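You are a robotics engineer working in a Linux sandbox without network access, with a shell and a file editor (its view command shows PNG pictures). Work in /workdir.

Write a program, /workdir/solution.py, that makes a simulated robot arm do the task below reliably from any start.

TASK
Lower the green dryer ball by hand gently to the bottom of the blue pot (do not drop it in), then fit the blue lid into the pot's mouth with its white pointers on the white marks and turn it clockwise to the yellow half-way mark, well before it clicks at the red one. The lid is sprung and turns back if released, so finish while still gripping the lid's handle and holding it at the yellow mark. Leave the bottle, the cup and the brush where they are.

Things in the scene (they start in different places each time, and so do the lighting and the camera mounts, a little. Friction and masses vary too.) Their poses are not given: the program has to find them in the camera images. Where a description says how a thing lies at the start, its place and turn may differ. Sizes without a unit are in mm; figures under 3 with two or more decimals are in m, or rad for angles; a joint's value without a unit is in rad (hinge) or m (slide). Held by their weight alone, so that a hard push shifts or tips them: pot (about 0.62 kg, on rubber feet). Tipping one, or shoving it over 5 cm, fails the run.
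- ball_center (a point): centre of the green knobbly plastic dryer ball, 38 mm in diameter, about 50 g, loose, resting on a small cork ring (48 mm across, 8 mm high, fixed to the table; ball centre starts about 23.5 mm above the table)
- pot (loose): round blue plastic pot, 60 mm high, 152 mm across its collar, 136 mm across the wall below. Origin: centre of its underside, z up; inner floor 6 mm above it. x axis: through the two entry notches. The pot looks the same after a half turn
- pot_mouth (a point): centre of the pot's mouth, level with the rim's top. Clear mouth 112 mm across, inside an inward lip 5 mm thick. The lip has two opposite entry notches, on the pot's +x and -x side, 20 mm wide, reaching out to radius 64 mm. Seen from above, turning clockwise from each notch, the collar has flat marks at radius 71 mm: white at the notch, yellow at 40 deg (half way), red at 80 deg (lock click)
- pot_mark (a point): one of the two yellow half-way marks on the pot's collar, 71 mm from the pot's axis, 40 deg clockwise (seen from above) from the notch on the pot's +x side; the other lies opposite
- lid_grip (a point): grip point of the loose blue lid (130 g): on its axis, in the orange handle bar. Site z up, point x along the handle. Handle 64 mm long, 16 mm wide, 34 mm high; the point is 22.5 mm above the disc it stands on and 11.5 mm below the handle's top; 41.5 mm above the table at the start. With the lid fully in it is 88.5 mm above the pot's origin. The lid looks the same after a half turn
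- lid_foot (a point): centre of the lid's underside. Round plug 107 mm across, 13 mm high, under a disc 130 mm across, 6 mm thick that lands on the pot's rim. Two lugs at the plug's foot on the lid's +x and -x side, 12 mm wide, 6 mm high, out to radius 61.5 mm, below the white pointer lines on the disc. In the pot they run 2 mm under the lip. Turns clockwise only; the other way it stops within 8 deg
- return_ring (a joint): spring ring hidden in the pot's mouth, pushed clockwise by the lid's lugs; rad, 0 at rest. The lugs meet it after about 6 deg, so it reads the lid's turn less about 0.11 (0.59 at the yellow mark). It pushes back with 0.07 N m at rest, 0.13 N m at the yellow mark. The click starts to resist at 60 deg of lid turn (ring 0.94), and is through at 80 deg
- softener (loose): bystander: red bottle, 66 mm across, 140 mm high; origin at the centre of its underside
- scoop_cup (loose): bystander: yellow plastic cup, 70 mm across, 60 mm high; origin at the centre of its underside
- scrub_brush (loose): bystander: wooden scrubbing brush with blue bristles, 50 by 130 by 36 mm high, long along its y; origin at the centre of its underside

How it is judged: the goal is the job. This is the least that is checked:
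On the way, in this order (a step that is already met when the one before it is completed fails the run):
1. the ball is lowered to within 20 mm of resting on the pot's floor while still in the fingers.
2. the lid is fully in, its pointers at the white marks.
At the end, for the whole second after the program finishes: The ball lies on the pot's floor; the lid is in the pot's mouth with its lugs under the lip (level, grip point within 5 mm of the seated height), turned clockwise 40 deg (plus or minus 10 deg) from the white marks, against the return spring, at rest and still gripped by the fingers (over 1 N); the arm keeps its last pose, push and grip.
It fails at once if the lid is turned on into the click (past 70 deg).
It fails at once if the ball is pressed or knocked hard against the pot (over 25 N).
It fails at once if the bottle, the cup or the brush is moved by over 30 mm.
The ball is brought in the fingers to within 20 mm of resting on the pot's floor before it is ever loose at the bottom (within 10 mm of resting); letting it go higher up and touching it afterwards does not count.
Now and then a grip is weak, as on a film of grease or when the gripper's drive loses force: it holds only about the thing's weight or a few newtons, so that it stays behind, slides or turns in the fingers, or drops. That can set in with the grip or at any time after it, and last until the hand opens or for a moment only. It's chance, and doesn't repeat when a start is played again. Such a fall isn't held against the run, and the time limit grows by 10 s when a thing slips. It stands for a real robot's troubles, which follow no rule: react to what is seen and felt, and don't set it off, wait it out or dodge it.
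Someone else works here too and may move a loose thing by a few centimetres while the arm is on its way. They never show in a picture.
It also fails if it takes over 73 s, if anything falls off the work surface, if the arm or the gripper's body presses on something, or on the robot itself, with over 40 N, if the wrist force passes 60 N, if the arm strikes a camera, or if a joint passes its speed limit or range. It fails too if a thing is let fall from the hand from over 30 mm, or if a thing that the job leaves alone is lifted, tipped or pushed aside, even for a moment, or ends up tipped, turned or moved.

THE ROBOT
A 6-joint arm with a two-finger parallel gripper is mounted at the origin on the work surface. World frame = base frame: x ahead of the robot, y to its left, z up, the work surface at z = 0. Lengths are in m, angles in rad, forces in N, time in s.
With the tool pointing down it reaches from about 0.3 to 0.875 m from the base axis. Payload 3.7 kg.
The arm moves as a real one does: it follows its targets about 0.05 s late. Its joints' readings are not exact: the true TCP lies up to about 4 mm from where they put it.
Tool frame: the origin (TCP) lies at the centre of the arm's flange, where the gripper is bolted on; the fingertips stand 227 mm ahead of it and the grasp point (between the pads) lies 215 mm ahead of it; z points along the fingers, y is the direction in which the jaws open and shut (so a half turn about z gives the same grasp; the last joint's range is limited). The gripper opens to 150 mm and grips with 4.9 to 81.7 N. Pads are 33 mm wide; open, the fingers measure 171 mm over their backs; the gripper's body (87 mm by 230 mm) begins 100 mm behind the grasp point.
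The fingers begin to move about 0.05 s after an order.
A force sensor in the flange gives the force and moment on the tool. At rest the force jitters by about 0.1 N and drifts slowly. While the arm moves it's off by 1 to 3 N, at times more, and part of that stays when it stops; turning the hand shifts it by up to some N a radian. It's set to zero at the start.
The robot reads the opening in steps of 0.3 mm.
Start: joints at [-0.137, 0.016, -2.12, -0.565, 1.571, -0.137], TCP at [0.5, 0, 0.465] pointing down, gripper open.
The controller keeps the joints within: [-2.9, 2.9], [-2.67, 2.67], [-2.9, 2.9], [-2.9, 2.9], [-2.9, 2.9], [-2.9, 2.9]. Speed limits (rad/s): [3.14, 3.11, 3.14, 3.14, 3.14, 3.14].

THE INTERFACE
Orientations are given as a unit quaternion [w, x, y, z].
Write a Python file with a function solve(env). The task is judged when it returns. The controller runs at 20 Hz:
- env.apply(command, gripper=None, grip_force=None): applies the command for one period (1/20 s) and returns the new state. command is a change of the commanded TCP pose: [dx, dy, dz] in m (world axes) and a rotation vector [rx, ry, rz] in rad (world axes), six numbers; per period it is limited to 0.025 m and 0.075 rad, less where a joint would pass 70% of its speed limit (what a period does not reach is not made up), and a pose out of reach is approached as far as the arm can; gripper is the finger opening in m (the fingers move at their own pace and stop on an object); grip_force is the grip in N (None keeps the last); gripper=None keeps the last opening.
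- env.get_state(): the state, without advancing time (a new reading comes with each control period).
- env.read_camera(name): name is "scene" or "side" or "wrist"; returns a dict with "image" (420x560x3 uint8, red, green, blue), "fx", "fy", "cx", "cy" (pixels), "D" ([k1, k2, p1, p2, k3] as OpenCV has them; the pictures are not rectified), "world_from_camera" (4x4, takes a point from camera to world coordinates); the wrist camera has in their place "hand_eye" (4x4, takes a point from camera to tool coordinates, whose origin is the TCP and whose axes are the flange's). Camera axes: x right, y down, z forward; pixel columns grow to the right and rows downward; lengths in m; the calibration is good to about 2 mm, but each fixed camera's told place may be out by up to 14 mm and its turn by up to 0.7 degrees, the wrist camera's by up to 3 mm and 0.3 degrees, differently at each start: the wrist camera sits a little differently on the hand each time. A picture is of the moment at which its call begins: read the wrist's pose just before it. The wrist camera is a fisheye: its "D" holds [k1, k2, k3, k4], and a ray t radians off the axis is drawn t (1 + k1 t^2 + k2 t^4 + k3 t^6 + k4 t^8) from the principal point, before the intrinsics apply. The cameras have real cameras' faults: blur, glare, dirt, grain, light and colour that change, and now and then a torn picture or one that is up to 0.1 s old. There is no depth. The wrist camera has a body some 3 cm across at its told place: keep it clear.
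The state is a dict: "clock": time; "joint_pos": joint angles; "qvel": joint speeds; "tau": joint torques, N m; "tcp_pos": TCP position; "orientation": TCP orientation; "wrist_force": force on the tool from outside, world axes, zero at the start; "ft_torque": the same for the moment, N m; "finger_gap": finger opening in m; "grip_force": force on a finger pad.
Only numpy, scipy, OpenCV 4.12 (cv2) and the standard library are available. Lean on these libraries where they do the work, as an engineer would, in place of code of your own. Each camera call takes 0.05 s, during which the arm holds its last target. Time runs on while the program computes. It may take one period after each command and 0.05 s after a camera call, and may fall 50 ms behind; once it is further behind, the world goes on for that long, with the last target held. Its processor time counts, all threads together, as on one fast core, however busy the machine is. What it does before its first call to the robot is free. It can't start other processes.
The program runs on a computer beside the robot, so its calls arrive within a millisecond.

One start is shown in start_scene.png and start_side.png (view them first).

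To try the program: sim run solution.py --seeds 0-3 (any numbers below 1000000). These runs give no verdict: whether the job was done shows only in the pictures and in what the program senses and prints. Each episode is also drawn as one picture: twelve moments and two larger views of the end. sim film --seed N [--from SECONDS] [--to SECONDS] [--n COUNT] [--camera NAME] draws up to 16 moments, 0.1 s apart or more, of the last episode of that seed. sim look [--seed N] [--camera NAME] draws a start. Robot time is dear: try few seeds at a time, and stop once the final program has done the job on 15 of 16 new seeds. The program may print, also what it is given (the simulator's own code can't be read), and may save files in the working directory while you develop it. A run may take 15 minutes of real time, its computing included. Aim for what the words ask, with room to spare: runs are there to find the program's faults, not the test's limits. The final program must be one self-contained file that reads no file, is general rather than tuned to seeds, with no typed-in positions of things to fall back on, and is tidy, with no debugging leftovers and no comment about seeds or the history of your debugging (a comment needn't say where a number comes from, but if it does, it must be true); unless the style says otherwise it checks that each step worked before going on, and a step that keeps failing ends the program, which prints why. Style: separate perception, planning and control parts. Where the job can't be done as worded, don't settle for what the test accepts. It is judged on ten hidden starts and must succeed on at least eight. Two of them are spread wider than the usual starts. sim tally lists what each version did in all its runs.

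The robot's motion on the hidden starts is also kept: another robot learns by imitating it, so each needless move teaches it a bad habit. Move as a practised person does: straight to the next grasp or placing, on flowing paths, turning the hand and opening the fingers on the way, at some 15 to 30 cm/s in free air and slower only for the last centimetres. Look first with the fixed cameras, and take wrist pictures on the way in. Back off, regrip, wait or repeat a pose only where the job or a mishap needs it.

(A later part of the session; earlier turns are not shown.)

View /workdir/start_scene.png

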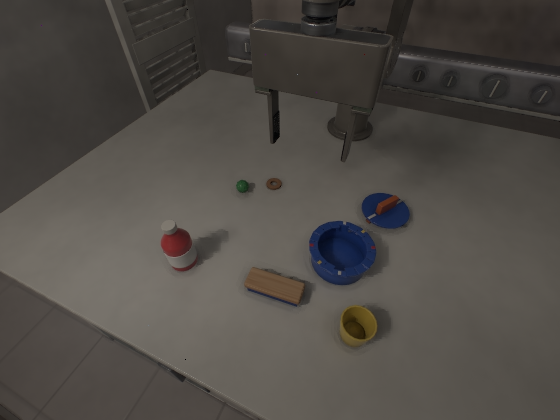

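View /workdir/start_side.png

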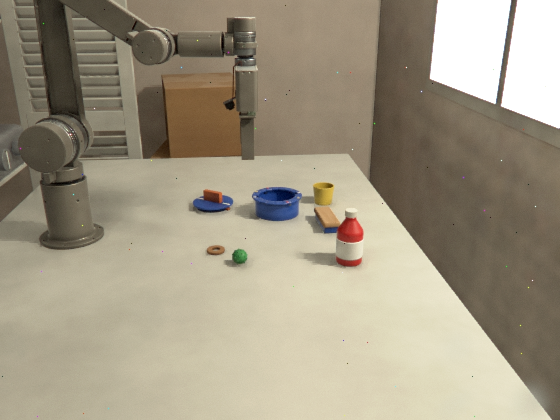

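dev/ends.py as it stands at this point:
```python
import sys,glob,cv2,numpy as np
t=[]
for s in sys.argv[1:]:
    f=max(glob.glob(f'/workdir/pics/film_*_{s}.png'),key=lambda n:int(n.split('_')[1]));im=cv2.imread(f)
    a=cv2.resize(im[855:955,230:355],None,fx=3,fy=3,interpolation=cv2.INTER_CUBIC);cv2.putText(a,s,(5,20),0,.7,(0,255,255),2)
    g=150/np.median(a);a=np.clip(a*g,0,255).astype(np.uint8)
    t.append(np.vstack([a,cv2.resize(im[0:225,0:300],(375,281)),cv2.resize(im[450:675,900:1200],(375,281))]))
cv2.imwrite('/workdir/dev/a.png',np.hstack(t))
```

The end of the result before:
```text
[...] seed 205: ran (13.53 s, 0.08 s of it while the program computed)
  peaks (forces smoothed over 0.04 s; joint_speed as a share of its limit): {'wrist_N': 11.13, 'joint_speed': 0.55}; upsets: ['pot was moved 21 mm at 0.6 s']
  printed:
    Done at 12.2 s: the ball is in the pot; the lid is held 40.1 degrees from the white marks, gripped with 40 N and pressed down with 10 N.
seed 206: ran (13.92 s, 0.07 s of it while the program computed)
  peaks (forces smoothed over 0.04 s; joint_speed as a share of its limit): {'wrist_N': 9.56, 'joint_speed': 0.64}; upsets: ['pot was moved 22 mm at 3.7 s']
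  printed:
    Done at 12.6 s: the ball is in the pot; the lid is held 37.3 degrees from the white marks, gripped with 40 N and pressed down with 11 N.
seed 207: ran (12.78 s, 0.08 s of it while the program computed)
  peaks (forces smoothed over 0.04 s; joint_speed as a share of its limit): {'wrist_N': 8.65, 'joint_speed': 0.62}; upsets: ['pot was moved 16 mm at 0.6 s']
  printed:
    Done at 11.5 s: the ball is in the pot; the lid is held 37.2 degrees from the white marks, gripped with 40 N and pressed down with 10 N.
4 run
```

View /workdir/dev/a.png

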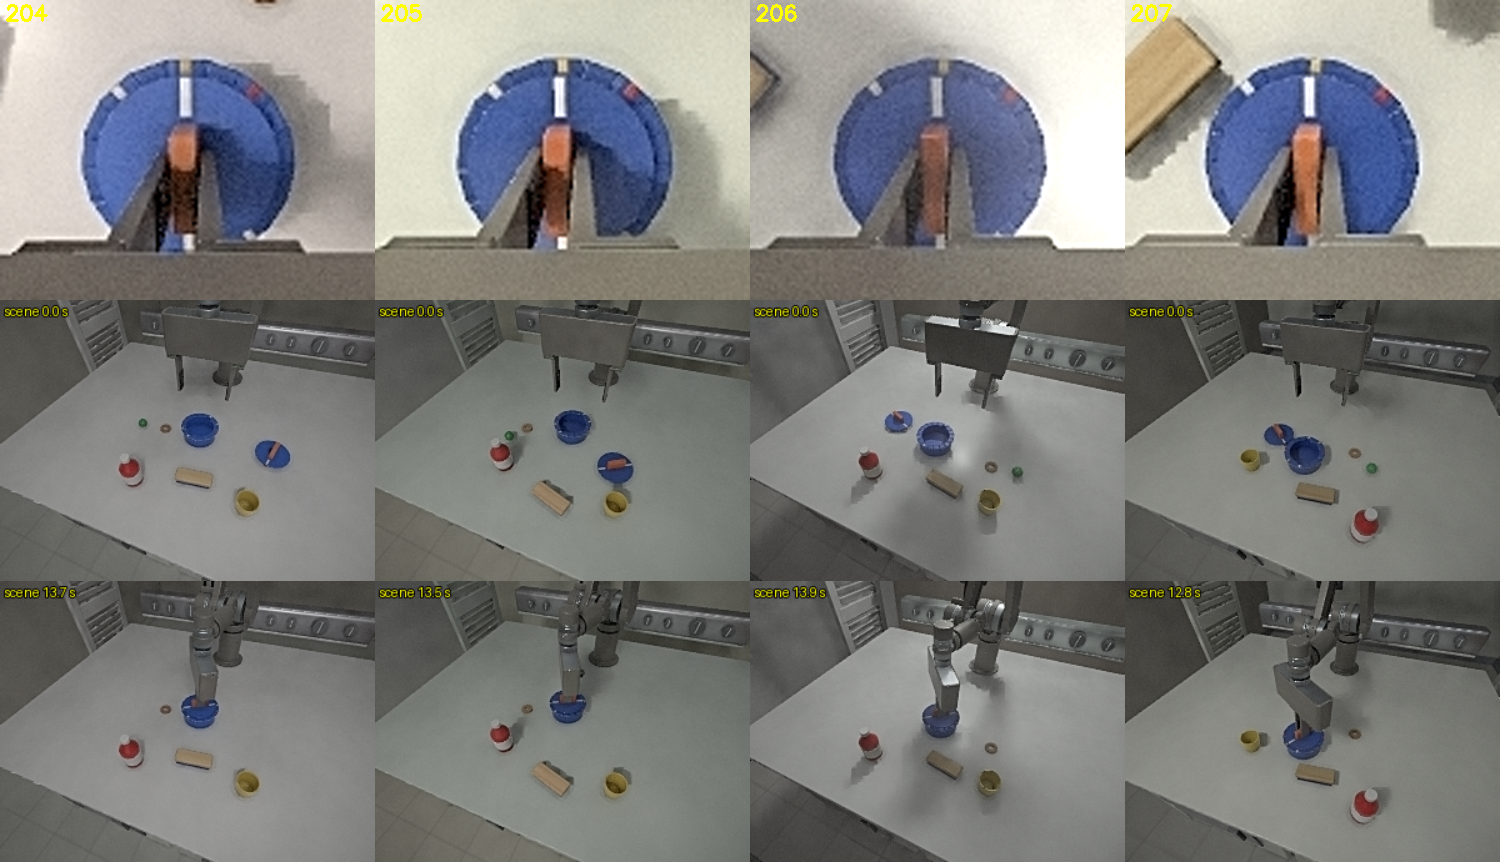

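```bash
cd /workdir && md5sum solution.py && sim run solution.py --seeds 208-211 2>&1 | tail -60; python3 dev/ends.py 208 209 210 211
```

```text
ee194e97cd8e3836f9ebb1fbe32161b9  solution.py
seed 208: ran (13.78 s, 0.08 s of it while the program computed)
  peaks (forces smoothed over 0.04 s; joint_speed as a share of its limit): {'wrist_N': 20.2, 'joint_speed': 0.59}
  printed:
    Done at 12.5 s: the ball is in the pot; the lid is held 39.9 degrees from the white marks, gripped with 40 N and pressed down with 11 N.
seed 209: ran (14.83 s, 0.08 s of it while the program computed)
  peaks (forces smoothed over 0.04 s; joint_speed as a share of its limit): {'wrist_N': 9.8, 'joint_speed': 0.61}
  printed:
    Done at 13.5 s: the ball is in the pot; the lid is held 40.1 degrees from the white marks, gripped with 40 N and pressed down with 9 N.
seed 210: ran (13.38 s, 0.08 s of it while the program computed)
  peaks (forces smoothed over 0.04 s; joint_speed as a share of its limit): {'wrist_N': 19.53, 'joint_speed': 0.33}; upsets: ['pot was moved 23 mm at 0.7 s']
  printed:
    Done at 12.1 s: the ball is in the pot; the lid is held 38.8 degrees from the white marks, gripped with 40 N and pressed down with 9 N.
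seed 211: ran (14.63 s, 0.08 s of it while the program computed)
  peaks (forces smoothed over 0.04 s; joint_speed as a share of its limit): {'wrist_N': 5.33, 'joint_speed': 0.33}; upsets: ['pot was moved 22 mm at 0.8 s']
  printed:
    Done at 13.3 s: the ball is in the pot; the lid is held 40.2 degrees from the white marks, gripped with 32 N and pressed down with 4 N.
seed 208 drawn, picture: /workdir/pics/film_33_208.png
seed 209 drawn, picture: /workdir/pics/film_33_209.png
seed 210 drawn, picture: /workdir/pics/film_33_210.png
seed 211 drawn, picture: /workdir/pics/film_33_211.png
4 run
```

View /workdir/dev/a.png

View /workdir/pics/film_33_211.png

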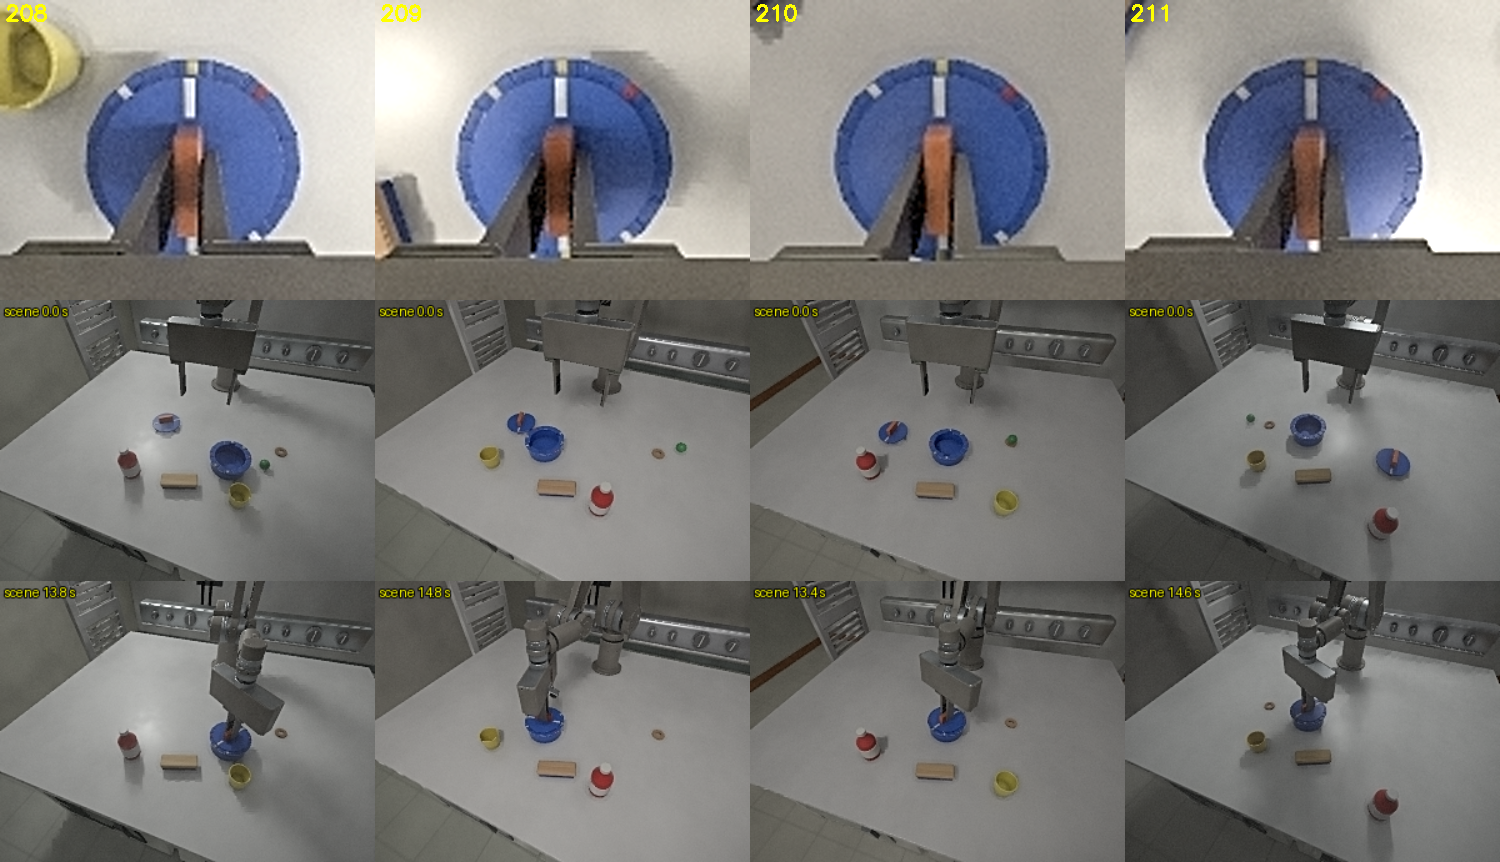

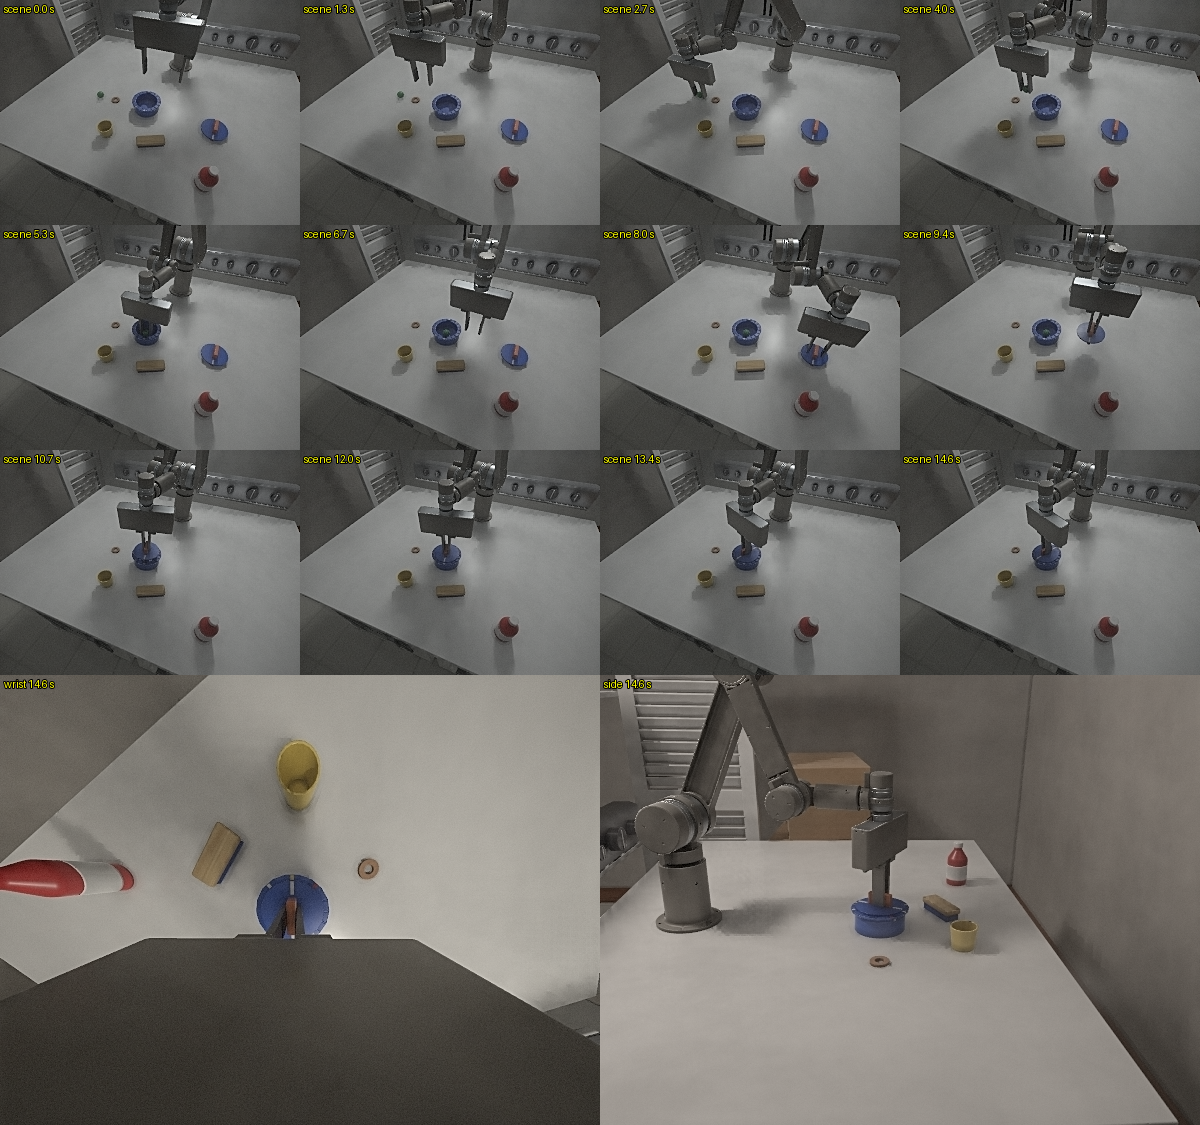

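```bash
cd /workdir && cat dev/p4_job.py
```

```bash
cd /workdir && cat dev/p3_ctrl.py; sim film --seed 211 --from 10.3 --to 13.6 --n 12 --camera side
```

```text
# ======================================================================== the job

TRIES, TIME_ALLOWED = 7, 70.0


def attempt(arm, name, act, recover):
    """Do a step. After a mishap recover and try again; give up if it keeps failing."""
    for count in range(TRIES):
        try:
            if count:
                recover()
            return act()
        except Mishap as mishap:
            print(f"{arm.clock:.1f} s: {mishap}")
            if count == TRIES - 1 or arm.clock > TIME_ALLOWED:
                raise Mishap(f"could not {name}: {mishap}") from None


class Step:
    """What the two steps of the job have in common."""

    def __init__(self, arm, scene):
        self.arm, self.scene = arm, scene

    def way_out(self):
        """The first pose on the empty hand's way: clear of the pot if it is inside, else where it is."""
        hand = self.arm.target
        rise = POT_HEIGHT + TIP_DEPTH + 0.01 - hand[Z]
        return backed(hand, rise) if rise > 0 and self.scene.in_pot(hand) else hand

    def rise_and_survey(self):
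        """Lift the hand out of the cameras' way and look over the whole table."""
        arm = self.arm
        above = pose_at(*arm.target[:2], max(arm.target[Z], 0.19), arm.target[YAW])
        if arm.target[Z] < above[Z]:
            arm.travel(self.way_out(), lambda: above, Approach(0.001), [])
        return Survey(arm.look_around())


class BallStep(Step):
    """Take the ball and set it down on the pot's floor."""

    OPENING, NARROW_OPENING, SQUEEZE, GAPS = 0.068, 0.054, 7.0, (0.035, 0.046)
    LOAD = (BALL_RADIUS, BALL_HEIGHT + 0.002)

    def run(self):
        inside = self.scene.in_pot(self.scene.ball.pose)
        self.take(inside)
        self.lower(inside)

    def holding(self):
        return self.arm.opening == 0 and self.GAPS[0] < self.arm.gap < self.GAPS[1]

    def check_grip(self):
        if not self.holding():
            raise Mishap("the ball slipped out of the fingers")

    def see_neighbours(self, view):
        """Keep track of the pot, and of the lid if it is still to be seen or may be in the way."""
        scene = self.scene
        scene.see_pot(view)
        if not scene.lid.seen or flat_distance(scene.lid.pose, scene.ball.pose) < 0.17:
            scene.see_lid(view)

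    def take(self, inside):
        arm, scene = self.arm, self.scene
        if not in_reach(scene.ball.pose):
            raise Mishap("the ball is out of reach")
        arm.opening = self.NARROW_OPENING if inside else self.OPENING
        yaw = arm.target[YAW]

        def grasp():
            nonlocal yaw
            point = raised(scene.ball.pose, 0.0045 if scene.ball_on_ring else 0.0015)
            if inside:
                pose = plan_grasp_in_pot(point, scene.pot.pose, yaw)
            else:
                pose = roomy_pose(point, yaw, self.OPENING, scene.obstacles("lid", "pot"), np.linspace(-0.01, 0.01, 5))
            yaw = pose[YAW]
            return pose

        def watch(view):
            scene.see_ball(view)
            self.see_neighbours(view)
        by_pot = flat_distance(scene.ball.pose, scene.pot.pose) < 0.13
        arm.travel(self.way_out(), grasp, Approach(0.06 if by_pot else 0.04), scene.obstacles("lid", "pot"),
                   watch=watch)
        arm.close(self.SQUEEZE)
        if not self.holding():
            raise Mishap("the fingers missed the ball")

    def lower(self, inside):
        """Carry the ball in, turning the hand for the lid on the way, and let go once it rests on the
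        floor. A ball that had fallen in is lifted clear of the floor and lowered properly."""
        arm, scene = self.arm, self.scene
        if inside:
            resting, yaw = arm.pose[Z] + 0.003, arm.target[YAW]
        else:
            resting = arm.pose[Z] + POT_FLOOR - RING_LIFT * scene.ball_on_ring
            yaw = plan_handle_yaw(scene.lid.pose, scene.pot.pose, arm.target[YAW])

        def spot():
            nonlocal yaw
            point = pose_at(*scene.pot.pose[:2], resting - (0.005 if inside else 0.0015))
            pose = roomy_pose(point, yaw, self.NARROW_OPENING, scene.bystanders)
            yaw = pose[YAW]
            return pose
        if inside:
            arm.travel(raised((arm.target + spot()) / 2, 0.01), spot, Approach(0.035, 0.014, 0.03, feel=True),
                       scene.bystanders, self.LOAD, check=self.check_grip)
        else:
            arm.travel(lift_off(arm.target, scene.ball.pose, BALL_RADIUS, scene.pot.pose), spot,
                       Approach(0.066, 0.01, 0.03, 0.012, feel=True), scene.obstacles("lid", "pot"), self.LOAD,
                       self.see_neighbours, self.check_grip)
        arm.wait(0.1)
        self.check_grip()
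        if arm.pose[Z] > resting + 0.015:
            raise Mishap("the ball was stopped above the pot's floor")
        arm.release(self.NARROW_OPENING)
        scene.see_pot(arm.look())

    def recover(self):
        """Find the ball again, at rest. If it is still in the fingers, first put it back."""
        arm, scene = self.arm, self.scene
        arm.wait(0.1)
        if self.holding():
            home = pose_at(*scene.ball.pose[:3], arm.target[YAW])
            arm.travel(raised(arm.target, 0.015), lambda: home, Approach(0.04, 0.015, 0.03, feel=True),
                       scene.obstacles("lid", "pot"), self.LOAD, check=self.check_grip)
        arm.release(self.NARROW_OPENING if scene.in_pot(arm.pose) else self.OPENING)
        guess, before, misses = arm.pose, None, 0
        for _ in range(30):
            arm.wait(0.2)
            view = arm.look()
            scene.see_pot(view)
            height = POT_FLOOR + BALL_RADIUS if scene.in_pot(guess) else BALL_HEIGHT
            ball = find_ball(view, pose_at(*guess[:2], height))
            misses = misses + 1 if ball is None else 0
            if misses == 1:
                continue
            if misses:
                ball = self.rise_and_survey().ball()
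            if ball is None:
                self.look_from_aside()
            elif before is not None and flat_distance(ball, before) < (0.006 if misses else 0.002):
                ball[Z] = POT_FLOOR + BALL_RADIUS if scene.in_pot(ball) else BALL_HEIGHT
                scene.ball, scene.ball_on_ring = Track(ball), on_cork_ring(view, ball)
                return
            else:
                guess = before = ball
            if misses > 6:
                break
        raise Mishap("no camera shows the ball at rest")

    def look_from_aside(self):
        """Swing round the pot, behind whose wall or under whose lip the ball may be hidden."""
        arm, pot = self.arm, self.scene.pot.pose
        side = 1 if arm.target[Y] < pot[Y] else -1
        arm.move(pose_at(pot[X] - 0.05, pot[Y] + 0.09 * side, arm.target[Z], 0))


class LidStep(Step):
    """Take the lid, fit it at the white marks and turn it to the yellow one."""

    OPENING, SQUEEZE, GAPS, PRESS = 0.056, 40.0, (0.012, 0.019), 10.0
    HOVER = PLUG_HEIGHT + 0.005
    TO_HOVER = Approach(0.012, 0.012, 0.05, 0.008)

    def __init__(self, arm, scene):
        super().__init__(arm, scene)
        self.home = scene.lid.pose  # Where the lid last lay on the table.
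        self.taken = scene.held  # Its pose in the hand when it was gripped.
        self.hooked = False  # Whether its lugs may be under the lip, so that it must not be lifted.

    def run(self):
        self.take()
        if not self.seated():
            self.carry()
        self.insert()
        self.turn()

    def seat(self):
        """The pose of the lid when fully in at the white marks, turned least from the hand."""
        pot = self.scene.pot.pose
        return pose_at(*pot[:2], pot[Z] + LID_SEATED, plan_entry_yaw(pot, self.arm.target[YAW]))

    def hand_for(self, lid):
        return compose(lid, relative(np.zeros(6), self.scene.held))

    def hover(self):
        return self.hand_for(raised(self.seat(), self.HOVER))

    def lid(self):
        return compose(self.arm.pose, self.scene.held)

    def load(self):
        return DISC_RADIUS, LID_HEIGHT - self.scene.held[Z]

    def angle(self):
        """How far the held lid is turned clockwise from the white marks."""
        return nearest_angle(self.scene.pot.pose[YAW] - self.lid()[YAW], YELLOW_TURN)

    def seated(self):
        lid, seat = self.lid(), self.seat()
        return flat_distance(lid, seat) < 0.006 and lid[Z] < seat[Z] + 0.005 and tilt_of(lid) < 0.07

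    def has_slid(self):
        change = self.scene.held - self.taken
        return np.linalg.norm(change[:3]) > 0.004 or tilt_of(change) > LEVEL

    def check_grip(self):
        if self.arm.gap < self.GAPS[0]:
            raise Mishap("the lid slipped out of the fingers")
        if self.arm.gap > self.GAPS[1]:
            raise Mishap("the lid turned in the fingers")

    def see_both(self, view):
        self.scene.see_held_lid(view)
        self.scene.see_pot(view, [disc_solid(compose(view.hand, self.scene.held))])

    def take(self):
        arm, scene = self.arm, self.scene
        if not in_reach(scene.lid.pose):
            raise Mishap("the lid is out of reach")
        arm.opening = self.OPENING
        # The jaws centre the handle, so a sideways offset seen in an earlier grip is the camera's own.
        camera_offset = np.clip(scene.held[Y], -0.004, 0.004)

        def grasp():
            pose = plan_lid_grasp(scene.lid.pose, scene.pot.pose, arm.target[YAW], self.OPENING, scene.bystanders)
            return compose(pose, pose_at(0, -camera_offset, 0))

        def watch(view):
            scene.see_pot(view)
            scene.see_lid(view)
        obstacles = scene.obstacles("lid", "pot")
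        if scene.lid_on_table:
            arm.travel(self.way_out(), grasp, Approach(0.035), obstacles, watch=watch)
            self.home = scene.lid.pose
        elif arm.travel(self.way_out(), grasp, Approach(0.035, 0.035, 0.03, feel=True), obstacles) == TOUCHED:
            arm.move(backed(arm.target, 0.006), creep(0.08))
        arm.close(self.SQUEEZE)
        lid = relative(scene.lid.pose, arm.target)
        scene.held, scene.held_is_sure = np.array([lid[X], camera_offset, lid[Z], 0, 0, lid[5]]), False
        if not self.GAPS[0] < arm.gap < self.GAPS[1]:
            raise Mishap("the fingers missed the lid's handle")
        scene.see_held_lid(arm.look())
        self.taken = scene.held
        if arm.grip_is_weak():
            raise Mishap("the grip on the lid is weak")

    def carry(self):
        """Bring the lid over the pot. A grip that gives way early is renewed where the lid lay."""
        arm, scene = self.arm, self.scene

        def watch(view):
            self.see_both(view)
            early = scene.lid_on_table and flat_distance(arm.pose, self.home) < 0.05
            if early and (self.has_slid() or arm.grip_is_weak()):
                raise Mishap("the lid is sliding in the fingers")
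        arm.travel(lift_off(arm.target, scene.lid.pose, DISC_RADIUS, scene.pot.pose), self.hover, self.TO_HOVER,
                   scene.obstacles("pot"), self.load(), watch, self.check_grip)

    def insert(self):
        """Lower the lid until it lands. If that is on the lip, lift it and try again, then a little to each side."""
        arm = self.arm
        for nudge in ((0, 0), (0, 0), (0.002, 0), (-0.002, 0), (0, 0.002), (0, -0.002)):
            self.line_up()
            if self.seated():
                aim = raised(arm.target, self.seat()[Z] - self.lid()[Z])
            else:
                aim = self.hand_for(compose(self.seat(), pose_at(*nudge, 0)))
            arm.move(raised(aim, -0.007), creep(0.022, feel=True), self.check_grip)
            self.scene.see_held_lid(arm.look())
            if self.seated():
                if self.has_slid() or arm.grip_is_weak():
                    raise Mishap("the lid is in, but the grip on it has given way")
                return
            print(f"{arm.clock:.1f} s: the lid caught on the pot's lip")
            arm.move(raised(arm.target, self.hover()[Z] - arm.target[Z]), creep(0.08), self.check_grip)
        raise Mishap("the lid does not go in")

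    def line_up(self):
        """Hold the lid just above the mouth until a picture shows it lined up, or already in."""
        arm, scene = self.arm, self.scene
        peeked = False
        for count in range(7):
            if self.seated():
                return
            view = arm.look()
            self.see_both(view)
            self.check_grip()
            sure = scene.held_is_sure and view.clock - scene.marks_seen_at < 0.3 and scene.pot.doubt is None
            error = self.hover() - arm.target
            if not sure and not peeked and (count >= 2 or not scene.held_is_sure):
                self.peek()
                peeked = True
            elif not self.seated() and (np.hypot(error[X], error[Y]) > 0.0012 or abs(error[YAW]) > 0.02):
                arm.move(self.hover(), creep(0.1), self.check_grip)
            elif sure:
                return

    def peek(self):
        """Draw the lid back until the wrist camera sees both the pot and the lid's edge, then return."""
        arm, scene = self.arm, self.scene
        print(f"{arm.clock:.1f} s: drawing back for a better look at the lid and the pot")
        spots = [compose(pose_at(*self.hover()[:4]), pose_at(-0.08, side, 0.03)) for side in (-0.09, 0.09)]
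        spot = spots[int(np.argmax(clearance(spots, 0.04, scene.bystanders, self.load())))]
        arm.travel(raised(arm.target, 0.015), lambda: spot, Approach(0.001), scene.obstacles("pot"), self.load(),
                   check=self.check_grip)
        for _ in range(2):
            arm.wait(0.1)
            self.see_both(arm.look())
        arm.travel(arm.target, self.hover, self.TO_HOVER, scene.obstacles("pot"), self.load(), self.see_both,
                   self.check_grip)

    def turn_by(self, angle, check=None, press=0.0):
        """Turn the held lid clockwise about its own axis, which lies midway between the jaws."""
        arm, held = self.arm, self.scene.held
        axis = pose_at(*compose(arm.target, pose_at(held[X], 0, held[Z]))[:4])
        hand = relative(arm.target, axis)
        poses = [compose(axis - pose_at(0, 0, 0, part), hand) for part in np.linspace(0, angle, 41)]
        arm.follow(Path(poses, creep(0.19)), check=check, press=press)

    def turn(self):
        """Turn to the yellow mark, pressing down so that the pot's feet hold against the spring.
        If the pot creeps round all the same, make up for it."""
        arm, scene = self.arm, self.scene
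        self.hooked = True
        for _ in range(3):
            self.turn_by(YELLOW_TURN - self.angle(), self.check_grip, self.PRESS)
            arm.wait(0.15)
            turned_at = arm.clock
            for _ in range(4):
                self.see_both(arm.look())
                if scene.marks_seen_at >= turned_at:
                    break
            miss = abs(self.angle() - YELLOW_TURN)
            if not np.radians(3) < miss < np.radians(25):
                break
        self.check_grip()
        if arm.grip_is_weak():
            raise Mishap("the grip on the lid gave way during the turn")
        if miss > np.radians(5):
            raise Mishap("the lid does not turn to the yellow mark")
        if not self.seated():
            raise Mishap("the lid is not down in the pot's mouth")

    def recover(self):
        """Let go of the lid where it can rest, and find it again."""
        arm, scene = self.arm, self.scene
        place = scene.lid.pose
        if arm.opening == 0:
            arm.wait(0.2)
            holding = arm.gap > self.GAPS[0]
            if self.hooked:
                scene.held = self.taken
                self.turn_by(-self.angle())
            elif holding:
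                scene.see_held_lid(arm.look())
            place = self.lid()
            if self.hooked or (holding and self.seated()):
                arm.release(self.OPENING)
                scene.lid, scene.lid_on_table, self.hooked = Track(self.seat(), True), False, False
                return
            if holding and np.linalg.norm((place - scene.lid.pose)[:3]) > 0.008:
                place = self.put_back()
        arm.release(self.OPENING)
        self.find_again(place)

    def put_back(self):
        arm = self.arm
        place = pose_at(*self.home[:2], LID_HEIGHT, arm.target[YAW])
        first = raised(arm.target, 0.015) if flat_distance(place, arm.target) > 0.05 else arm.target
        arm.travel(first, lambda: self.hand_for(raised(place, -0.004)), Approach(0.02, 0.025, 0.03, feel=True),
                   self.scene.obstacles("pot"), self.load(), check=self.check_grip)
        return place

    def find_again(self, place):
        """One picture does for a lid that lies flat on the table. Otherwise it takes two viewpoints."""
        arm, scene = self.arm, self.scene
        arm.wait(0.2)
        flat = find_lid(arm.look(), pose_at(*place[:2], LID_HEIGHT, place[YAW]), scene.pot.pose)
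        if flat is not None and flat.complete and lies_flat(flat.pose):
            lid = flat.pose
        else:
            lid = self.search(place)
        if lid is None:
            rough = self.rise_and_survey().lid()
            lid = None if rough is None else self.search(rough)
        if lid is None:
            raise Mishap("no camera shows how the lid lies")
        scene.lid_on_table, seat = lies_flat(lid), self.seat()
        if scene.lid_on_table:
            lid = pose_at(*lid[:2], LID_HEIGHT, lid[YAW])
        elif flat_distance(lid, seat) < 0.008 and lid[Z] < seat[Z] + 0.002 and tilt_of(lid) < 0.11:
            lid = pose_at(*seat[:3], lid[YAW])
        scene.lid = Track(lid, True)

    def search(self, place):
        arm, scene = self.arm, self.scene
        above = pose_at(*place[:2], max(arm.target[Z], 0.17), arm.target[YAW])
        views = []
        for side in (-0.04, 0.04):
            spot = compose(above, pose_at(-0.035, side, 0))
            first = raised(arm.target, max(0.6 * (above[Z] - arm.target[Z]), 0))
            arm.travel(first, lambda: spot, Approach(0.001), scene.obstacles("pot"))
            arm.wait(0.15)
            views.append(arm.look())
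        return search_lid(views, place, scene.pot.pose)


def solve(env):
    arm = Arm(env)
    try:
        scene = attempt(arm, "find the things", lambda: Scene(arm.look_around()), lambda: arm.wait(0.2))
        ball = BallStep(arm, scene)
        attempt(arm, "lower the ball into the pot", ball.run, ball.recover)
        lid = LidStep(arm, scene)
        attempt(arm, "fit and turn the lid", lid.run, lid.recover)
    except Mishap as mishap:
        print(f"Stopped: {mishap}.")
        return
    print(f"Done at {arm.clock:.1f} s: the ball is in the pot; the lid is held {np.degrees(lid.angle()):.1f} degrees "
          f"from the white marks, gripped with {arm.grip:.0f} N and pressed down with {arm.bearing:.0f} N.")
```

```text
# ======================================================================== control

ARRIVED, TOUCHED, DIVERTED = "arrived", "touched", "diverted"
TOUCH_FORCE, COLLISION_FORCE = 4.0, 16.0
PRESS_GAIN, PRESS_TRAVEL = 4e-5, 0.005  # In m per N and period, and in m.


class Arm:
    """The robot in terms of the hand's pose, with a short memory of what it sensed."""

    def __init__(self, env):
        self.env = env
        self.poses, self.forces = deque(maxlen=3), deque(maxlen=8)
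        self._note(env.get_state())
        self.target, self.opening, self.squeeze = self.pose.copy(), self.gap, None
        self.free_force = 0.0  # The upward force read just before the last touch-down.

    def _note(self, state):
        tool = np.eye(4)
        tool[:3, :3] = Rotation.from_quat(state["orientation"], scalar_first=True).as_matrix()
        tool[:3, 3] = state["tcp_pos"]
        self.pose = pose_of(tool @ TOOL_FROM_HAND, self.poses[-1][YAW] if self.poses else 0.0)
        self.clock, self.gap, self.grip = state["clock"], state["finger_gap"], state["grip_force"]
        self.force = np.array(state["wrist_force"])
        self.poses.append(self.pose)
        self.forces.append(self.force)

    @property
    def bearing(self):
        """The force with which the hand bears down."""
        return self.force[Z] - self.free_force

    def step(self, pose):
        """Command a pose for one period, as far as the limits on a step and on joint speed allow."""
        old = frame(self.target) @ HAND_FROM_TOOL
        while True:
            new = frame(pose) @ HAND_FROM_TOOL
            move, turn = new[:3, 3] - old[:3, 3], Rotation.from_matrix(new[:3, :3] @ old[:3, :3].T).as_rotvec()
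            joint_step = np.linalg.norm(move) / min(np.linalg.norm(new[:2, 3]), 0.45) + np.linalg.norm(turn)
            excess = max(np.linalg.norm(move) / 0.024, np.linalg.norm(turn) / 0.073, joint_step / 0.1)
            if excess <= 1:
                break
            pose = self.target + (pose - self.target) / (1.01 * excess)
        self.target = pose
        self._note(self.env.apply(np.concatenate([move, turn]), gripper=self.opening, grip_force=self.squeeze))

    def wait(self, seconds):
        for _ in range(round(seconds / PERIOD)):
            self.step(self.target)
        self._resync()

    def _resync(self):
        """If the arm stands well off its target, the controller has cut a step short: adopt where it is."""
        error = self.pose - self.target
        still = np.abs(self.pose - self.poses[0]).max() < 0.0005
        if still and (np.linalg.norm(error[:3]) > 0.005 or np.linalg.norm(error[3:]) > 0.02):
            self.target = self.pose.copy()

    def look(self, camera="wrist"):
        state = self.env.get_state()
        if state["clock"] > self.clock:
            self._note(state)
        lately = self.pose - self.poses[0]
        drift = np.linalg.norm(lately[:3]) + 0.15 * np.linalg.norm(lately[3:])
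        view = View(self.env.read_camera(camera), self.pose, self.gap, self.clock, drift)
        self._note(self.env.get_state())
        return view

    def look_around(self):
        return [self.look(camera) for camera in ("scene", "side", "wrist")]

    def follow(self, path, watch=None, check=None, press=0.0):
        """Travel a path and say how that ended.

        `watch` is given wrist pictures, more often towards the end, and returns False to break off.
        `check` is called every period and may raise a Mishap. With `press`, the height gives a little
        so as to bear down with that force.
        """
        since_look, sink, feeling = 1, 0.0, False
        while not path.done:
            if path.approach.feel and not feeling and path.remaining < path.approach.slow_length:
                feeling, self.free_force = True, np.median([force[Z] for force in self.forces][-3:])
            if press:
                sink = np.clip(sink + PRESS_GAIN * (press - self.bearing), -PRESS_TRAVEL, PRESS_TRAVEL)
            since_look += 1
            looking = (watch is not None and not feeling and path.remaining > 0.006
                       and since_look >= np.interp(path.remaining, [0.08, 0.25], [3, 6]))
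            # The arm holds its target during a picture, so half of that period's travel is sent ahead.
            self.step(raised(path.ahead(1.5 * PERIOD if looking else PERIOD), -sink))
            path.time += PERIOD
            if feeling and self.bearing > TOUCH_FORCE:
                self.step(raised(self.target, self.pose[Z] - self.target[Z]))
                return TOUCHED
            if np.linalg.norm(self.force - np.median(self.forces, axis=0)) > COLLISION_FORCE:
                self.step(self.poses[0])
                raise Mishap("the hand ran into something")
            try:
                if check:
                    check()
                if looking:
                    since_look = 0
                    path.time += PERIOD
                    if not watch(self.look()):
                        self._brake(path)
                        return DIVERTED
            except Mishap:
                self._brake(path)
                raise
        return ARRIVED

    def _brake(self, path):
        for share in (0.6, 0.3, 0.1):
            path.time += share * PERIOD
            self.step(path.ahead(0))

    def move(self, goal, approach=creep(SPEED), check=None):
        """Go to a pose in a straight line."""
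        return self.follow(Path(np.linspace(self.target, goal, 41), approach), check=check)

    def travel(self, first, goal, approach, obstacles, load=None, watch=None, check=None):
        """Go by way of `first` and an arch to `goal()`, which may change with each picture `watch` is given."""
        for _ in range(4):
            path = plan_path(self.target, first, goal(), approach, max(self.opening, 0.04), obstacles, load)

            def steer(view):
                watch(view)
                return path.retarget(goal())
            outcome = self.follow(path, steer if watch else None, check)
            if outcome != DIVERTED:
                return outcome
            first = raised(self.target, max(goal()[Z] + approach.drop - self.target[Z], 0))
        raise Mishap("the goal keeps shifting")

    def close(self, squeeze):
        """Close the fingers until they stop."""
        self.opening, self.squeeze = 0.0, squeeze
        for count in range(30):
            before = self.gap
            self.step(self.target)
            if self.grip > 0.8 * squeeze or (count > 2 and before - self.gap < 0.0002):
                break
        self._resync()

    def release(self, opening):
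        """Open the fingers, and return once they are well on their way."""
        wanted = min(self.gap + 0.008, opening - 0.002)
        self.opening = opening
        for _ in range(20):
            if self.gap > wanted:
                break
            self.step(self.target)

    def grip_is_weak(self):
        return self.grip < 0.4 * self.squeeze


picture: /workdir/pics/part_2_211.png
```

View /workdir/pics/part_2_211.png

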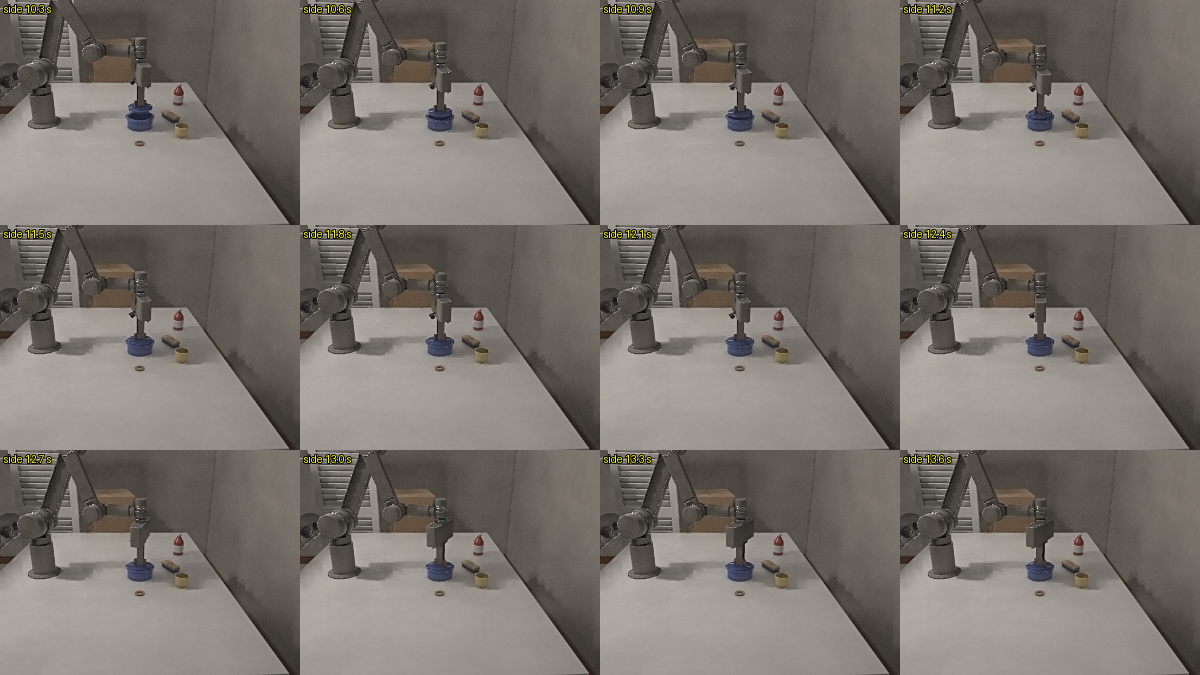

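```bash
cd /workdir && python3 - <<'E'
import cv2, numpy as np
rows=[]
for s in (209,210,211):
    im=cv2.imread(f'pics/film_33_{s}.png')
    w=im[675:,:600]; sd=im[675:,600:]
    hsv=cv2.cvtColor(sd,cv2.COLOR_BGR2HSV)
    m=((hsv[...,0]>100)&(hsv[...,0]<125)&(hsv[...,1]>110)).astype(np.uint8)
    n,l,st,c=cv2.connectedComponentsWithStats(m)
    k=1+np.argmax(st[1:,4]); x,y=map(int,c[k])
    a=cv2.resize(sd[y-55:y+35,x-45:x+45],(500,500),interpolation=cv2.INTER_CUBIC)
    b=cv2.resize(w[185:275,248:338],(500,500),interpolation=cv2.INTER_CUBIC)
    cv2.putText(a,str(s),(5,25),0,0.9,(0,255,255),2)
    rows.append(np.vstack([a,b]))
cv2.imwrite('dev/b.png',np.hstack(rows))
E
sim tally | tail -50
```

View /workdir/dev/b.png

```text
version 1, dev/cap.py: 2 runs, on seeds 0-1; peak wrist force 0 N, highest fall 0 mm, largest shift of a thing to be left alone 0 mm
version 2, dev/run.py: 1 runs, on seeds 0; peak wrist force 29 N, highest fall 0 mm, largest shift of a thing to be left alone 0 mm
version 3, dev/run.py: 2 runs, on seeds 1-2; peak wrist force 72 N, highest fall 1 mm, largest shift of a thing to be left alone 0 mm
version 4, dev/run.py: 1 runs, on seeds 3; peak wrist force 53 N, highest fall 127 mm, largest shift of a thing to be left alone 0 mm
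version 5, dev/run.py: 4 runs, on seeds 4-7; peak wrist force 20 N, highest fall 0 mm, largest shift of a thing to be left alone 0 mm
version 6, dev/exp.py: 1 runs, on seeds 5; peak wrist force 19 N, highest fall 0 mm, largest shift of a thing to be left alone 0 mm
version 7, dev/run.py: 1 runs, on seeds 8; peak wrist force 42 N, highest fall 65 mm, largest shift of a thing to be left alone 0 mm
version 8, dev/run.py: 1 runs, on seeds 11; peak wrist force 24 N, highest fall 32 mm, largest shift of a thing to be left alone 0 mm
version 9, dev/run.py: 4 runs, on seeds 9-10,12-13; peak wrist force 18 N, highest fall 0 mm, largest shift of a thing to be left alone 0 mm
version 10, solution.py: 4 runs, on seeds 100-103; peak wrist force 18 N, highest fall 0 mm, largest shift of a thing to be left alone 0 mm
version 11, solution.py as it stands: 12 runs, on seeds 200-211; peak wrist force 24 N, highest fall 0 mm, largest shift of a thing to be left alone 0 mm
```

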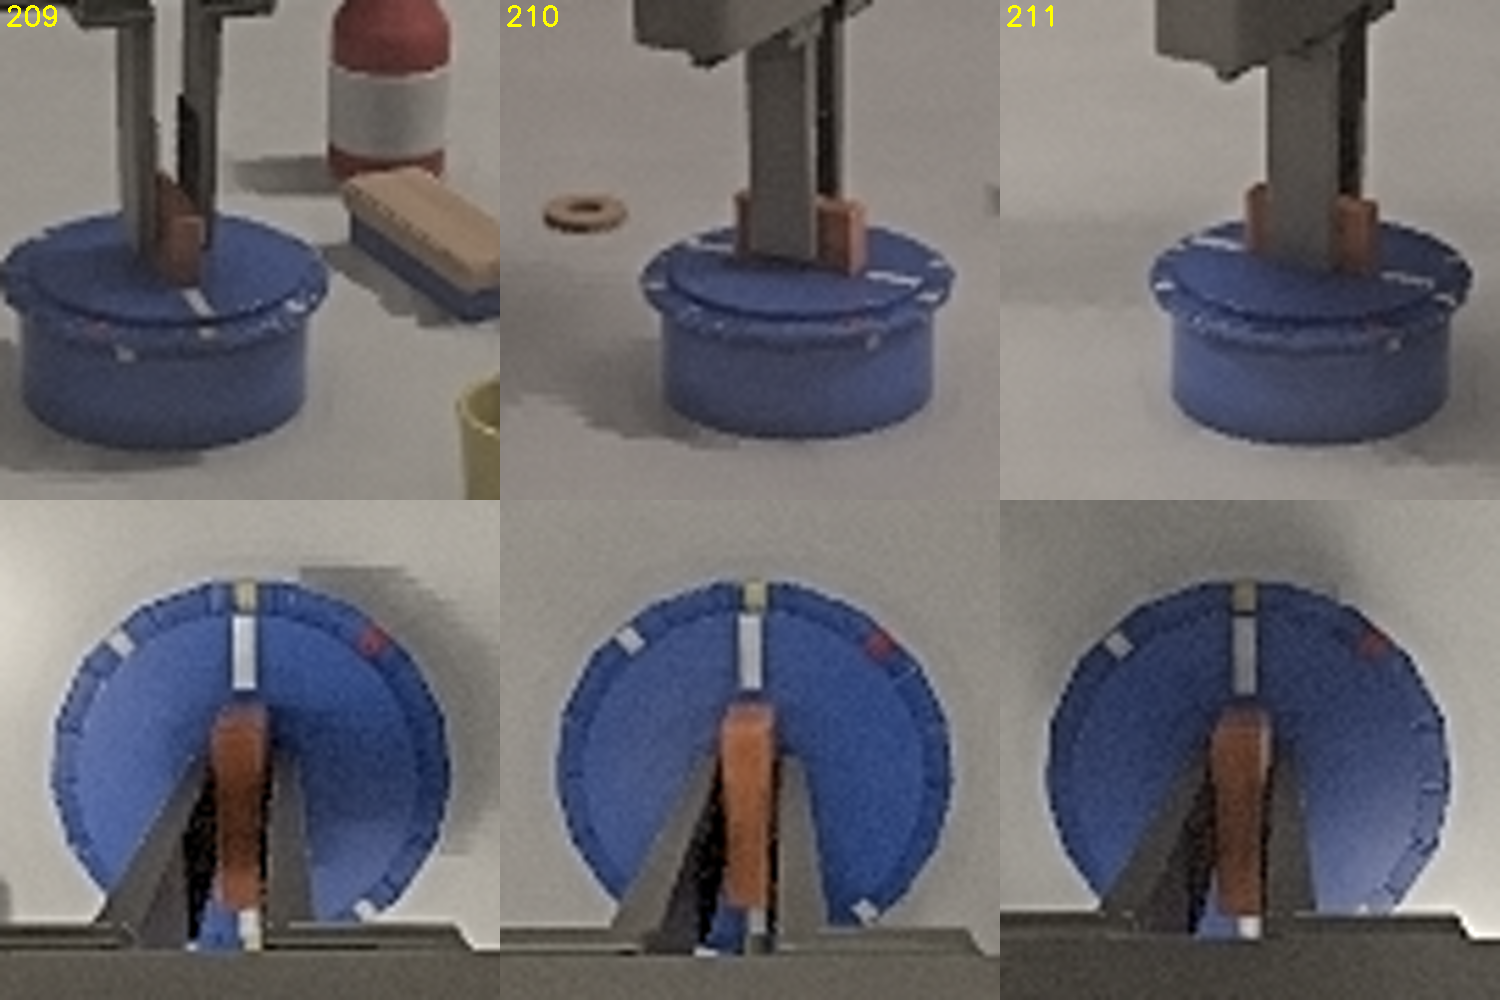

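```bash
cd /workdir && md5sum solution.py && sim run solution.py --seeds 212-215 2>&1 | tail -60; python3 dev/ends.py 212 213 214 215
```

View /workdir/dev/a.png

```text
ee194e97cd8e3836f9ebb1fbe32161b9  solution.py
seed 212: ran (15.23 s, 0.08 s of it while the program computed)
  peaks (forces smoothed over 0.04 s; joint_speed as a share of its limit): {'wrist_N': 8.28, 'joint_speed': 0.48}
  printed:
    Done at 13.9 s: the ball is in the pot; the lid is held 38.9 degrees from the white marks, gripped with 40 N and pressed down with 10 N.
seed 213: ran (14.68 s, 0.08 s of it while the program computed)
  peaks (forces smoothed over 0.04 s; joint_speed as a share of its limit): {'wrist_N': 14.43, 'joint_speed': 0.55}
  printed:
    10.6 s: the lid is in, but the grip on it has given way
    Done at 13.4 s: the ball is in the pot; the lid is held 40.2 degrees from the white marks, gripped with 40 N and pressed down with 9 N.
seed 214: ran (13.63 s, 0.08 s of it while the program computed)
  peaks (forces smoothed over 0.04 s; joint_speed as a share of its limit): {'wrist_N': 11.92, 'joint_speed': 0.42}; upsets: ['pot was moved 24 mm at 3.0 s']
  printed:
    Done at 12.3 s: the ball is in the pot; the lid is held 39.7 degrees from the white marks, gripped with 40 N and pressed down with 11 N.
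seed 215: ran (14.51 s, 0.06 s of it while the program computed)
  peaks (forces smoothed over 0.04 s; joint_speed as a share of its limit): {'wrist_N': 11.5, 'joint_speed': 0.63}; upsets: ['pot was moved 25 mm at 0.6 s']
  printed:
    Done at 13.2 s: the ball is in the pot; the lid is held 37.6 degrees from the white marks, gripped with 40 N and pressed down with 12 N.
seed 212 drawn, picture: /workdir/pics/film_37_212.png
seed 213 drawn, picture: /workdir/pics/film_37_213.png
seed 214 drawn, picture: /workdir/pics/film_37_214.png
seed 215 drawn, picture: /workdir/pics/film_37_215.png
4 run
```

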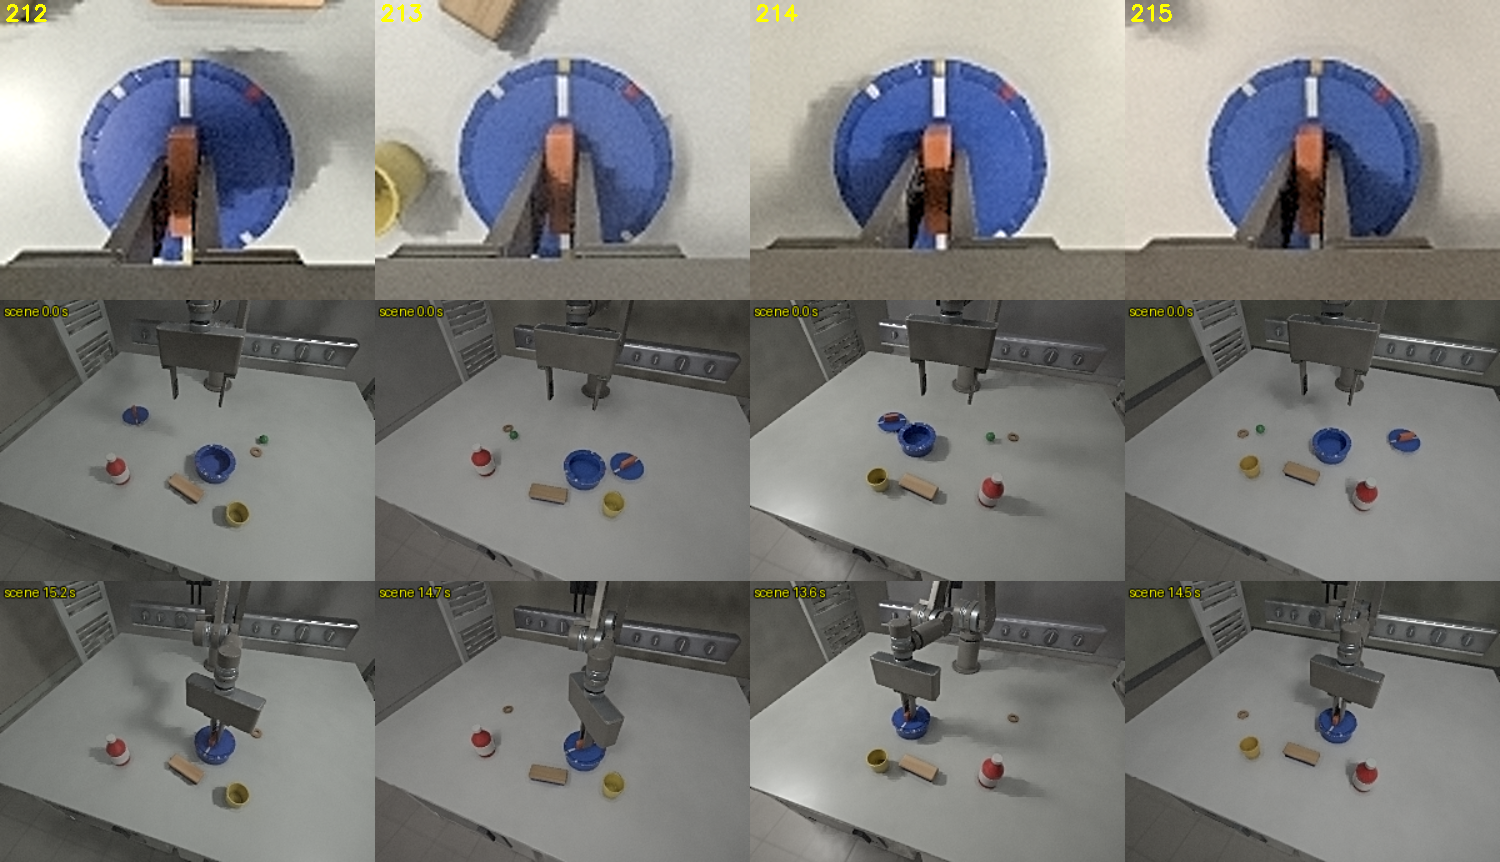

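View /workdir/pics/film_37_213.png

```bash
cd /workdir && sim tally | tail -3; grep -nE "^(import|from) " solution.py; grep -niE "seed|debug|open\(|imwrite|np\.(load|save)" solution.py; wc -l solution.py
```

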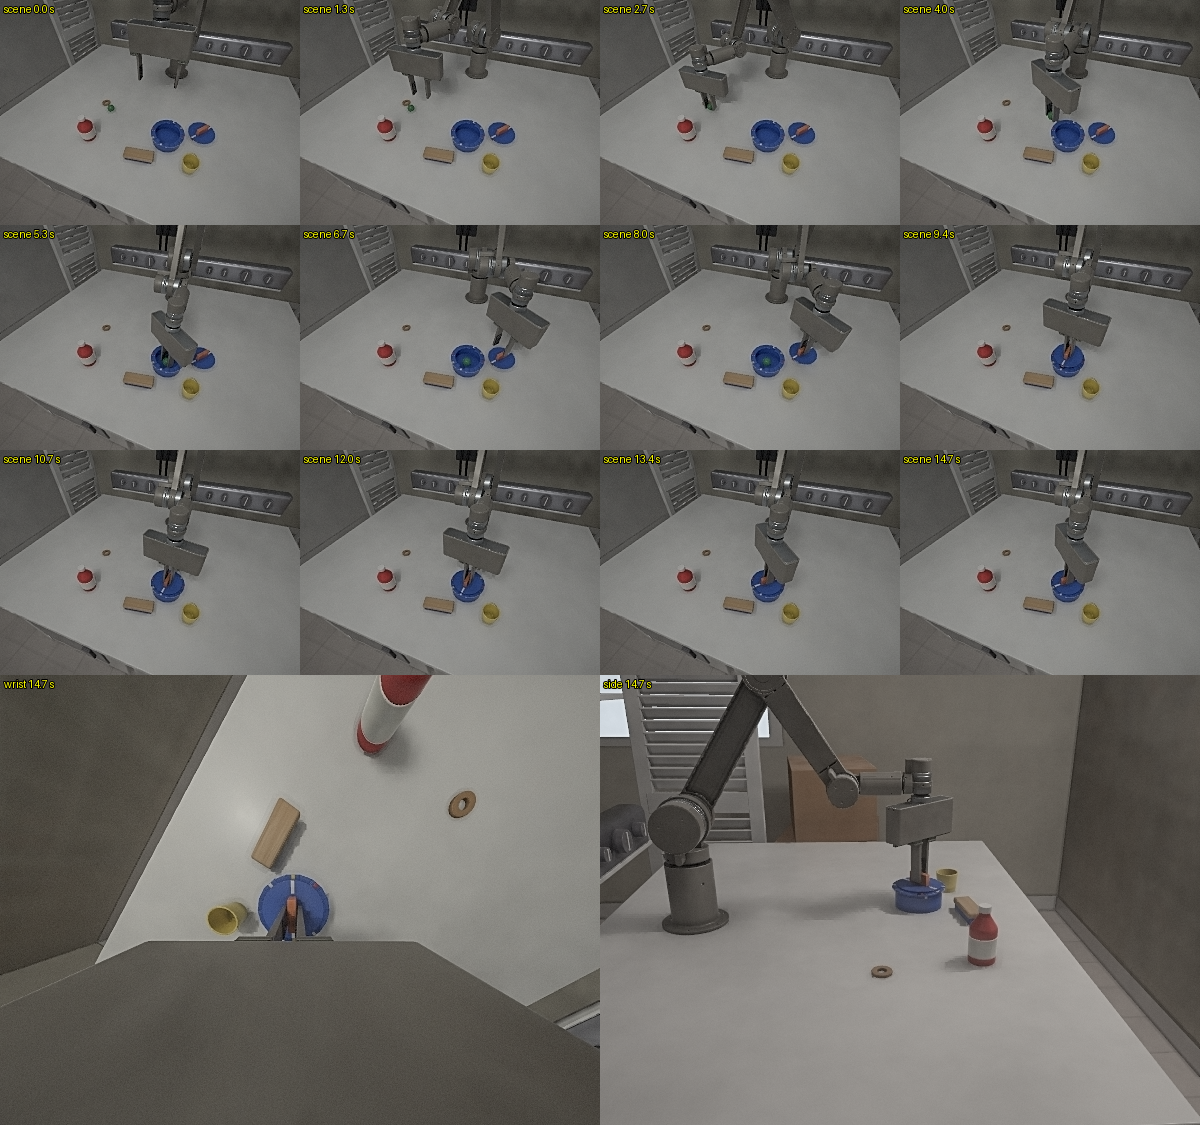

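```text
version 9, dev/run.py: 4 runs, on seeds 9-10,12-13; peak wrist force 18 N, highest fall 0 mm, largest shift of a thing to be left alone 0 mm
version 10, solution.py: 4 runs, on seeds 100-103; peak wrist force 18 N, highest fall 0 mm, largest shift of a thing to be left alone 0 mm
version 11, solution.py as it stands: 16 runs, on seeds 200-215; peak wrist force 24 N, highest fall 0 mm, largest shift of a thing to be left alone 0 mm
9:from collections import deque
10:from dataclasses import dataclass
12:import cv2
13:import numpy as np
14:from scipy.ndimage import median_filter
15:from scipy.optimize import differential_evolution, least_squares
16:from scipy.spatial.transform import Rotation
1518 solution.py
```

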